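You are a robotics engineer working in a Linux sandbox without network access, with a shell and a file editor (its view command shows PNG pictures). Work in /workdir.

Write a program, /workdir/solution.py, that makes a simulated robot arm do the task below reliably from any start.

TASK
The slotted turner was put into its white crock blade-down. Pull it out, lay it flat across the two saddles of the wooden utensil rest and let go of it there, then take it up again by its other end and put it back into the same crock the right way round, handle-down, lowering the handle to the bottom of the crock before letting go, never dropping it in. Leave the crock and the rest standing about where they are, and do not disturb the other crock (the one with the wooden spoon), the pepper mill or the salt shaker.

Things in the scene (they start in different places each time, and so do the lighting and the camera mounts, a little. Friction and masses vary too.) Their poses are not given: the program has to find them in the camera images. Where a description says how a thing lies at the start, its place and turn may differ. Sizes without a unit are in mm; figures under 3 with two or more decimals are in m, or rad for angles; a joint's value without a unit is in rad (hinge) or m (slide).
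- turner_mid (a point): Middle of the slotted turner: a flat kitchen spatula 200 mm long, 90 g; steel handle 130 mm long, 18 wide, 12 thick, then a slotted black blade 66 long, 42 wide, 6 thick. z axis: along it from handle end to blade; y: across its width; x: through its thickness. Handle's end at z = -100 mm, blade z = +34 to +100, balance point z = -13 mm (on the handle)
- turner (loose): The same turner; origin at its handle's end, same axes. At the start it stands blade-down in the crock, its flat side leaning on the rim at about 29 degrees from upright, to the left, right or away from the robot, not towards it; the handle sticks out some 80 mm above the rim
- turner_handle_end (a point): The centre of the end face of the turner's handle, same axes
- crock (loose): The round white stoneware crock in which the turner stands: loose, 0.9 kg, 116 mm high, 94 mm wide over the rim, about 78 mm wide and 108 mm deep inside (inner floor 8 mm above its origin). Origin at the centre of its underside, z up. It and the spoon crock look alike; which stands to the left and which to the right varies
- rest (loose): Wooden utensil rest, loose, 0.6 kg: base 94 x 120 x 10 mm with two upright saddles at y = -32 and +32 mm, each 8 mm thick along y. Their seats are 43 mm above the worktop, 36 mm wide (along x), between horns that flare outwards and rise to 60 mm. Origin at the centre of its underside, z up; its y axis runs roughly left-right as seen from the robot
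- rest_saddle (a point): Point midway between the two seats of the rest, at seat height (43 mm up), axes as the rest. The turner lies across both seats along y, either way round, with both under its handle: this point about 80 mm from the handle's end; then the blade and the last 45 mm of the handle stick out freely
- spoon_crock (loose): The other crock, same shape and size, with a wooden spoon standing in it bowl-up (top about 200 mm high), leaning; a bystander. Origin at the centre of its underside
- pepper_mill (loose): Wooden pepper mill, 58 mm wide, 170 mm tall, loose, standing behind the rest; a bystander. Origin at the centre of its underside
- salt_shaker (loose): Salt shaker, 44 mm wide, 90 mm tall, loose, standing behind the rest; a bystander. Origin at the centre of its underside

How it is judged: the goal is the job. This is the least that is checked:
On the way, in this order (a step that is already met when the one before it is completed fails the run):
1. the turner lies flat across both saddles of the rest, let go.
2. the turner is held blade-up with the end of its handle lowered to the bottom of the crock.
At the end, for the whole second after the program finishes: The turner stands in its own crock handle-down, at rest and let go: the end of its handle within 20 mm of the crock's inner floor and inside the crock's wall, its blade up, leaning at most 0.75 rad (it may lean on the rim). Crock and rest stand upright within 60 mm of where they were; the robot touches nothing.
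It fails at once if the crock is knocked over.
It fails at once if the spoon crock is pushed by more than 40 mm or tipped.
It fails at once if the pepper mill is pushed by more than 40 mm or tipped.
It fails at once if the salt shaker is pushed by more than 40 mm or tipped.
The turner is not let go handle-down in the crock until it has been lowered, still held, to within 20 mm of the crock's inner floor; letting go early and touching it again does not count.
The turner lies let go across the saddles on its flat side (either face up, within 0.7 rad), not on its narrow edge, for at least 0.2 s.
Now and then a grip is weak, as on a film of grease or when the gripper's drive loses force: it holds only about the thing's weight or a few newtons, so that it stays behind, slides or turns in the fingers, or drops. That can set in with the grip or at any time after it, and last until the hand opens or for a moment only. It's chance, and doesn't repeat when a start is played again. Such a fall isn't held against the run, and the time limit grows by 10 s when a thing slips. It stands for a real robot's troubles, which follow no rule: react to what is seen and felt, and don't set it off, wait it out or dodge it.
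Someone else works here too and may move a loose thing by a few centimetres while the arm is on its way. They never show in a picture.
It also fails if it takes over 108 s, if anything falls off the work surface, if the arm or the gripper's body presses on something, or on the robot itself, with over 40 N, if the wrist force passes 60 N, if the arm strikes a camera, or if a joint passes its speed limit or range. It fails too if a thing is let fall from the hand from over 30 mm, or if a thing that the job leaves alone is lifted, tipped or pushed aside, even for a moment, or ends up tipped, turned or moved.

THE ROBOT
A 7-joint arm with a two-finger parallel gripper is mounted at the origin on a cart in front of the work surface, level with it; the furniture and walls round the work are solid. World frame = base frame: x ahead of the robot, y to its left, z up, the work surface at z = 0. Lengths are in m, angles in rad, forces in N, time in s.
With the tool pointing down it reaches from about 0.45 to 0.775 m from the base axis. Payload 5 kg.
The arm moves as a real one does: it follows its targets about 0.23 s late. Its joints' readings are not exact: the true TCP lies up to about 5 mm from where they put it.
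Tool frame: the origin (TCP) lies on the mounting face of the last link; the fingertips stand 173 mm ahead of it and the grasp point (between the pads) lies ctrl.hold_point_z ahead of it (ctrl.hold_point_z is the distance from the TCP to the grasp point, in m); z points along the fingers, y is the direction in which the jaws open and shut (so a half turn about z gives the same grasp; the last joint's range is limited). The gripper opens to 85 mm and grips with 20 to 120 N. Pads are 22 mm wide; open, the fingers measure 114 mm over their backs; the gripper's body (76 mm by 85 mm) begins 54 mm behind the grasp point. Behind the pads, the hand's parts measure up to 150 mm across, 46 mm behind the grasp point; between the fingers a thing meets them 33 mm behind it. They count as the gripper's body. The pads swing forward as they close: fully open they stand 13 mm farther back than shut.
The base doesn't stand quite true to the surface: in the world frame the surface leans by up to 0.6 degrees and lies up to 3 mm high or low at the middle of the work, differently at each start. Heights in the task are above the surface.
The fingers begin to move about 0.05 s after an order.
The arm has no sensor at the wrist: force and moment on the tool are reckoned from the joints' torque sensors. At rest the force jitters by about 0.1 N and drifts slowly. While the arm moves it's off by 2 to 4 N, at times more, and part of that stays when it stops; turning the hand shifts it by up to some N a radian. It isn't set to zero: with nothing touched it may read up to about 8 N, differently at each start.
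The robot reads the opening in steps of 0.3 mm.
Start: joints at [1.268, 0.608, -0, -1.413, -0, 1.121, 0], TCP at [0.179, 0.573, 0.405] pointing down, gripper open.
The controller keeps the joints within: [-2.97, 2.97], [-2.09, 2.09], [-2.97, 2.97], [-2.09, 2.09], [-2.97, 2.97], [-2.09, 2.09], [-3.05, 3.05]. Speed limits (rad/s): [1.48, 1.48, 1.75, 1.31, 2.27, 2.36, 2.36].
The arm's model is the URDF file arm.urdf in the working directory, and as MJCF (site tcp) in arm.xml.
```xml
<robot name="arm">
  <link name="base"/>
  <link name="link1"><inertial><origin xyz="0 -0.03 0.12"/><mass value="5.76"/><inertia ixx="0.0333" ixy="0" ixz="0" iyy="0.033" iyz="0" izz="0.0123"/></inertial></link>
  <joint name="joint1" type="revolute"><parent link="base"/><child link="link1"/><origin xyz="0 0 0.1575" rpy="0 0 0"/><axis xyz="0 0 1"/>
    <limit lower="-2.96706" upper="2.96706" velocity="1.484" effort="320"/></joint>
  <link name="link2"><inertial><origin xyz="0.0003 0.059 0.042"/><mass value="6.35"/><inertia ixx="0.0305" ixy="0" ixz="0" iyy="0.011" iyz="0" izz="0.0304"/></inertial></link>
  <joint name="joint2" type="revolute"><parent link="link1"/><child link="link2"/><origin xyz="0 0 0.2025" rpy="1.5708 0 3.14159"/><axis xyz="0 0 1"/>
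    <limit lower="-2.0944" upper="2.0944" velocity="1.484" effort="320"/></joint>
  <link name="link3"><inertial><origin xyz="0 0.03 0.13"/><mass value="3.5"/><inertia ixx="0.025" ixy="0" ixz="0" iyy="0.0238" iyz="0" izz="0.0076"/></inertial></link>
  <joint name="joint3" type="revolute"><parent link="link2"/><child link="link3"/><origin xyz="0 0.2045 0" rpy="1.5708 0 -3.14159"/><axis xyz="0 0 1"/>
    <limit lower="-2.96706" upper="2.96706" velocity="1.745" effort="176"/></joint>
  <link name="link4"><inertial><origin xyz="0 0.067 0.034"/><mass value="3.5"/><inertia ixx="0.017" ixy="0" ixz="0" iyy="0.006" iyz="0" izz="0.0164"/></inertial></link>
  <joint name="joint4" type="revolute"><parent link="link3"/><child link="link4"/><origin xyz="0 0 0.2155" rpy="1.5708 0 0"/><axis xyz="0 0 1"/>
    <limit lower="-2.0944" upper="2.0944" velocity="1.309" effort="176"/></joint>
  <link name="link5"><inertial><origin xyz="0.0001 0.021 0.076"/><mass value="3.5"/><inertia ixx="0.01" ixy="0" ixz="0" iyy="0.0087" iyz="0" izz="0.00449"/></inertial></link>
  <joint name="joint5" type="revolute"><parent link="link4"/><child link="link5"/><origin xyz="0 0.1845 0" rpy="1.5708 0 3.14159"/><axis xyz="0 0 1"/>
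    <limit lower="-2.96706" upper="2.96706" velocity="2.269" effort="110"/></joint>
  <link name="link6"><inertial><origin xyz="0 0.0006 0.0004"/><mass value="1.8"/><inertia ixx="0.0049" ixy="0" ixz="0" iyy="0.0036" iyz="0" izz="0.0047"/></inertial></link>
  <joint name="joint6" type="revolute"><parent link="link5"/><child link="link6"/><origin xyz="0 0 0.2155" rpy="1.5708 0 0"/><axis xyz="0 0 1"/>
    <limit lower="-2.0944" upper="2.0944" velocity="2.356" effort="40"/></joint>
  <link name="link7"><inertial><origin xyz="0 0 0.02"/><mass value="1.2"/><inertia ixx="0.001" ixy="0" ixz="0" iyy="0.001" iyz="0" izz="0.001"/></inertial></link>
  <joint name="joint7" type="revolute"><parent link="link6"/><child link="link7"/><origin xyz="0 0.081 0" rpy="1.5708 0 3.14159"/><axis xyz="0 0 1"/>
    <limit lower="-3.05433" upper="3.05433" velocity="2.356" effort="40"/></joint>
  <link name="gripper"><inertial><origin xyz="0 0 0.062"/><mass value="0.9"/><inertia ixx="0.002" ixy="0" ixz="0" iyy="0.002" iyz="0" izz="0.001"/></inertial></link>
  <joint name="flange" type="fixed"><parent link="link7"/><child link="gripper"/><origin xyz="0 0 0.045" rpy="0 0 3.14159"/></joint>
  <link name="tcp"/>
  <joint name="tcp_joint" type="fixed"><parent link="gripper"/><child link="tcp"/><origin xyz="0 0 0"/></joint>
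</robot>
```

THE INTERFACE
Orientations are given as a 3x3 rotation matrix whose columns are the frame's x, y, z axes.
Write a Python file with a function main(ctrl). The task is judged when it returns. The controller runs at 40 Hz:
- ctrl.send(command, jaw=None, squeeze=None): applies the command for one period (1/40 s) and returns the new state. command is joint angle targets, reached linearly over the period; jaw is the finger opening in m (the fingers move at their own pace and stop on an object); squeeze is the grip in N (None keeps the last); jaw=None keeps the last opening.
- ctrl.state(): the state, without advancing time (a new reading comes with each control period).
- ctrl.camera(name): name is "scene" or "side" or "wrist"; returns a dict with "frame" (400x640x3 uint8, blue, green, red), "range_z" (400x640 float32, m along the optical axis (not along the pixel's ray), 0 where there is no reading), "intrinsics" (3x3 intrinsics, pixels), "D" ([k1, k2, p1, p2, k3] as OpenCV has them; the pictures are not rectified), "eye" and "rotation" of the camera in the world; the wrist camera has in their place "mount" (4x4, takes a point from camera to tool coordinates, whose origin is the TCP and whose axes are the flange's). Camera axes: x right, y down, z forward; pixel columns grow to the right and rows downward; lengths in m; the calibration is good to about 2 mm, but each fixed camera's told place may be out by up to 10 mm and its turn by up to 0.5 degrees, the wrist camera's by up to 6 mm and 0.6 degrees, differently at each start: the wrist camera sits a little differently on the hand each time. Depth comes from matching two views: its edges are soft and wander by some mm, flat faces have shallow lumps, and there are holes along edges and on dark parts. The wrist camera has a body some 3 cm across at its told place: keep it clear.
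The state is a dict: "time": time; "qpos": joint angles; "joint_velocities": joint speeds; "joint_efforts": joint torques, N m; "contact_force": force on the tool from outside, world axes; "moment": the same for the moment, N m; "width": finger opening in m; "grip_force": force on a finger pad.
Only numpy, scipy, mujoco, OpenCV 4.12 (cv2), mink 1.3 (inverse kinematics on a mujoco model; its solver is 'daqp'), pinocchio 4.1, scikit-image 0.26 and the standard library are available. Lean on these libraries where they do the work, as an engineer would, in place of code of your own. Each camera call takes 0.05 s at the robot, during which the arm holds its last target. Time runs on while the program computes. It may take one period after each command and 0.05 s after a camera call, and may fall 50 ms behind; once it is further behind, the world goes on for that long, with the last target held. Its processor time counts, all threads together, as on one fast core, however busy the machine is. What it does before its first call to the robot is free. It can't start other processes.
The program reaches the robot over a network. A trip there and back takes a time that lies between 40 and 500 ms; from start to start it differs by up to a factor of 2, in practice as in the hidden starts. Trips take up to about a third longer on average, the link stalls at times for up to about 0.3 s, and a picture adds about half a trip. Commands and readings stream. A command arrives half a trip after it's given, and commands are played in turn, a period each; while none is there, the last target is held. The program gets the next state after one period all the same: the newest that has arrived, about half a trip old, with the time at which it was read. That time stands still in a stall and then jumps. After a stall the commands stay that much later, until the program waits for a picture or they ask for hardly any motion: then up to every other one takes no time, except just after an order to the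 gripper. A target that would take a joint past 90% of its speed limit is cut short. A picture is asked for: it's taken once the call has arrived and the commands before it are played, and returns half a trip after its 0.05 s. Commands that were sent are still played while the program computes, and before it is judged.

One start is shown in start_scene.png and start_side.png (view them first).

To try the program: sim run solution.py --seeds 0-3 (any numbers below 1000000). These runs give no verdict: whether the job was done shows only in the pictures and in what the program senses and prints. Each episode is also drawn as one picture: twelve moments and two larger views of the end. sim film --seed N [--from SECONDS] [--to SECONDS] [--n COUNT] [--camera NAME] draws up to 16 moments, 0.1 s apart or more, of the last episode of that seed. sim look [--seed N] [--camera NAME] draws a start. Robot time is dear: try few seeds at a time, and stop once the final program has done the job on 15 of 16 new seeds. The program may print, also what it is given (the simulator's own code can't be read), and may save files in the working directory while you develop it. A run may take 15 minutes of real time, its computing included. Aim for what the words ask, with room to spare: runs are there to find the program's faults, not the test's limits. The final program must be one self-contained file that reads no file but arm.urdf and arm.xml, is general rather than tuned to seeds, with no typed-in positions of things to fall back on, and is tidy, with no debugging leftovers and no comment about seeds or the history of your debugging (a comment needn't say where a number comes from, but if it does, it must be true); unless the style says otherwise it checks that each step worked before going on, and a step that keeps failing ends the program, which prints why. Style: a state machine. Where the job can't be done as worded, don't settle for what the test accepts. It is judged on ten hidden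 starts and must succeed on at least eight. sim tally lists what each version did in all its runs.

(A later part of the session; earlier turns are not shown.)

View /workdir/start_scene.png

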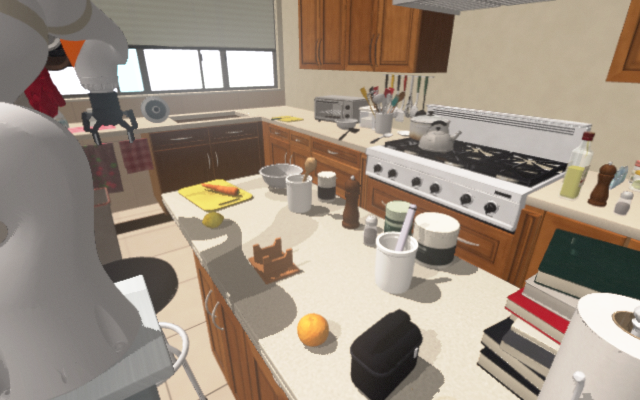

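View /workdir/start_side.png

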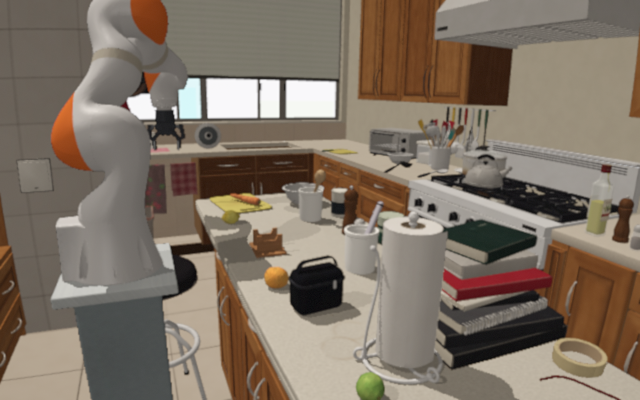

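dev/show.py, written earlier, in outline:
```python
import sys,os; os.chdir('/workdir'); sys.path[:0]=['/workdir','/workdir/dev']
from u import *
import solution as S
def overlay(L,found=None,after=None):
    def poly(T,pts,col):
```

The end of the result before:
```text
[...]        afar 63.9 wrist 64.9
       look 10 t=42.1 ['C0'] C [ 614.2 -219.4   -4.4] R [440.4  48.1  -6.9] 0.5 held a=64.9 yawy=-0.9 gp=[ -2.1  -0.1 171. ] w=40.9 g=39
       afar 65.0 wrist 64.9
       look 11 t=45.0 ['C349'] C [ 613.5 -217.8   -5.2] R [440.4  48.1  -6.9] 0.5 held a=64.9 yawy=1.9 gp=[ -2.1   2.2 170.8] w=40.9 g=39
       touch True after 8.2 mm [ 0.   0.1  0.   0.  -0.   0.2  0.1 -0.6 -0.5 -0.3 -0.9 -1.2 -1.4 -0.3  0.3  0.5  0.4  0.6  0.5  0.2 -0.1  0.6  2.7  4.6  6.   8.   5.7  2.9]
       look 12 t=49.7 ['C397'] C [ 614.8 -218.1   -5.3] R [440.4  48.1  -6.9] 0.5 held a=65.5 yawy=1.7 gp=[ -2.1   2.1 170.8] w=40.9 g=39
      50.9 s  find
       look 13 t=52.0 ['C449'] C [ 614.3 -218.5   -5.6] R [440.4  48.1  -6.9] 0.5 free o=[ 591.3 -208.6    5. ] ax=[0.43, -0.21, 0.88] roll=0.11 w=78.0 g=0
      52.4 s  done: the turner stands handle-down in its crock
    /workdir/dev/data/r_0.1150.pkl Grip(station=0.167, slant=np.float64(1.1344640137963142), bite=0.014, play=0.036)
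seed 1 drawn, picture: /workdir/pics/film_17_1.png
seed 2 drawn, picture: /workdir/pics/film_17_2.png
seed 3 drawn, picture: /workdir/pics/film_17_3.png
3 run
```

```bash
cd /workdir; cat > dev/a3.py <<'E'
from show import *
d=pickle.load(open('dev/data/r_0.1369.pkl','rb')); ims=[]
for i in (0,1,5):
    L=d['looks'][i]; ims.append(overlay(L)); z=L['pic']['range_z']; print((z>0).mean(),L['after']['plane']); ims.append(hcol(z,z>0,.1,.7))
def cl(L):
    A=L['after']; im=np.zeros((400,640,3),np.uint8); p=A['clutter']; p=p[np.argsort(p[:,2])]; col=hcol(p[:,2:],np.ones((len(p),1),bool),0,.3)[:,0]
    for q,c in zip(p,col): cv2.circle(im,(int(320-q[1]*600),int((.92-q[0])*600)),2,c.tolist(),-1)
    for T in (A['crock'],A['rest']): cv2.circle(im,(int(320-T[1,3]*600),int((.92-T[0,3])*600)),28,(255,255,255),1)
    return im
for n,i in (('0.1369',7),('0.1082',6),('0.1150',6)):
    d=pickle.load(open(f'dev/data/r_{n}.pkl','rb')); ims.append(cl(d['looks'][i]))
sheet(ims)
E
python dev/a3.py
```

View /workdir/dev/t.png

View /workdir/pics/film_17_2.png

```text
0.9606484375 [-0.00854213  0.00779685  0.00393531]
0.9628828125 [-0.00878925  0.00817305  0.00410141]
0.9523515625 [-0.01663678  0.00857244  0.0061981 ]
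```

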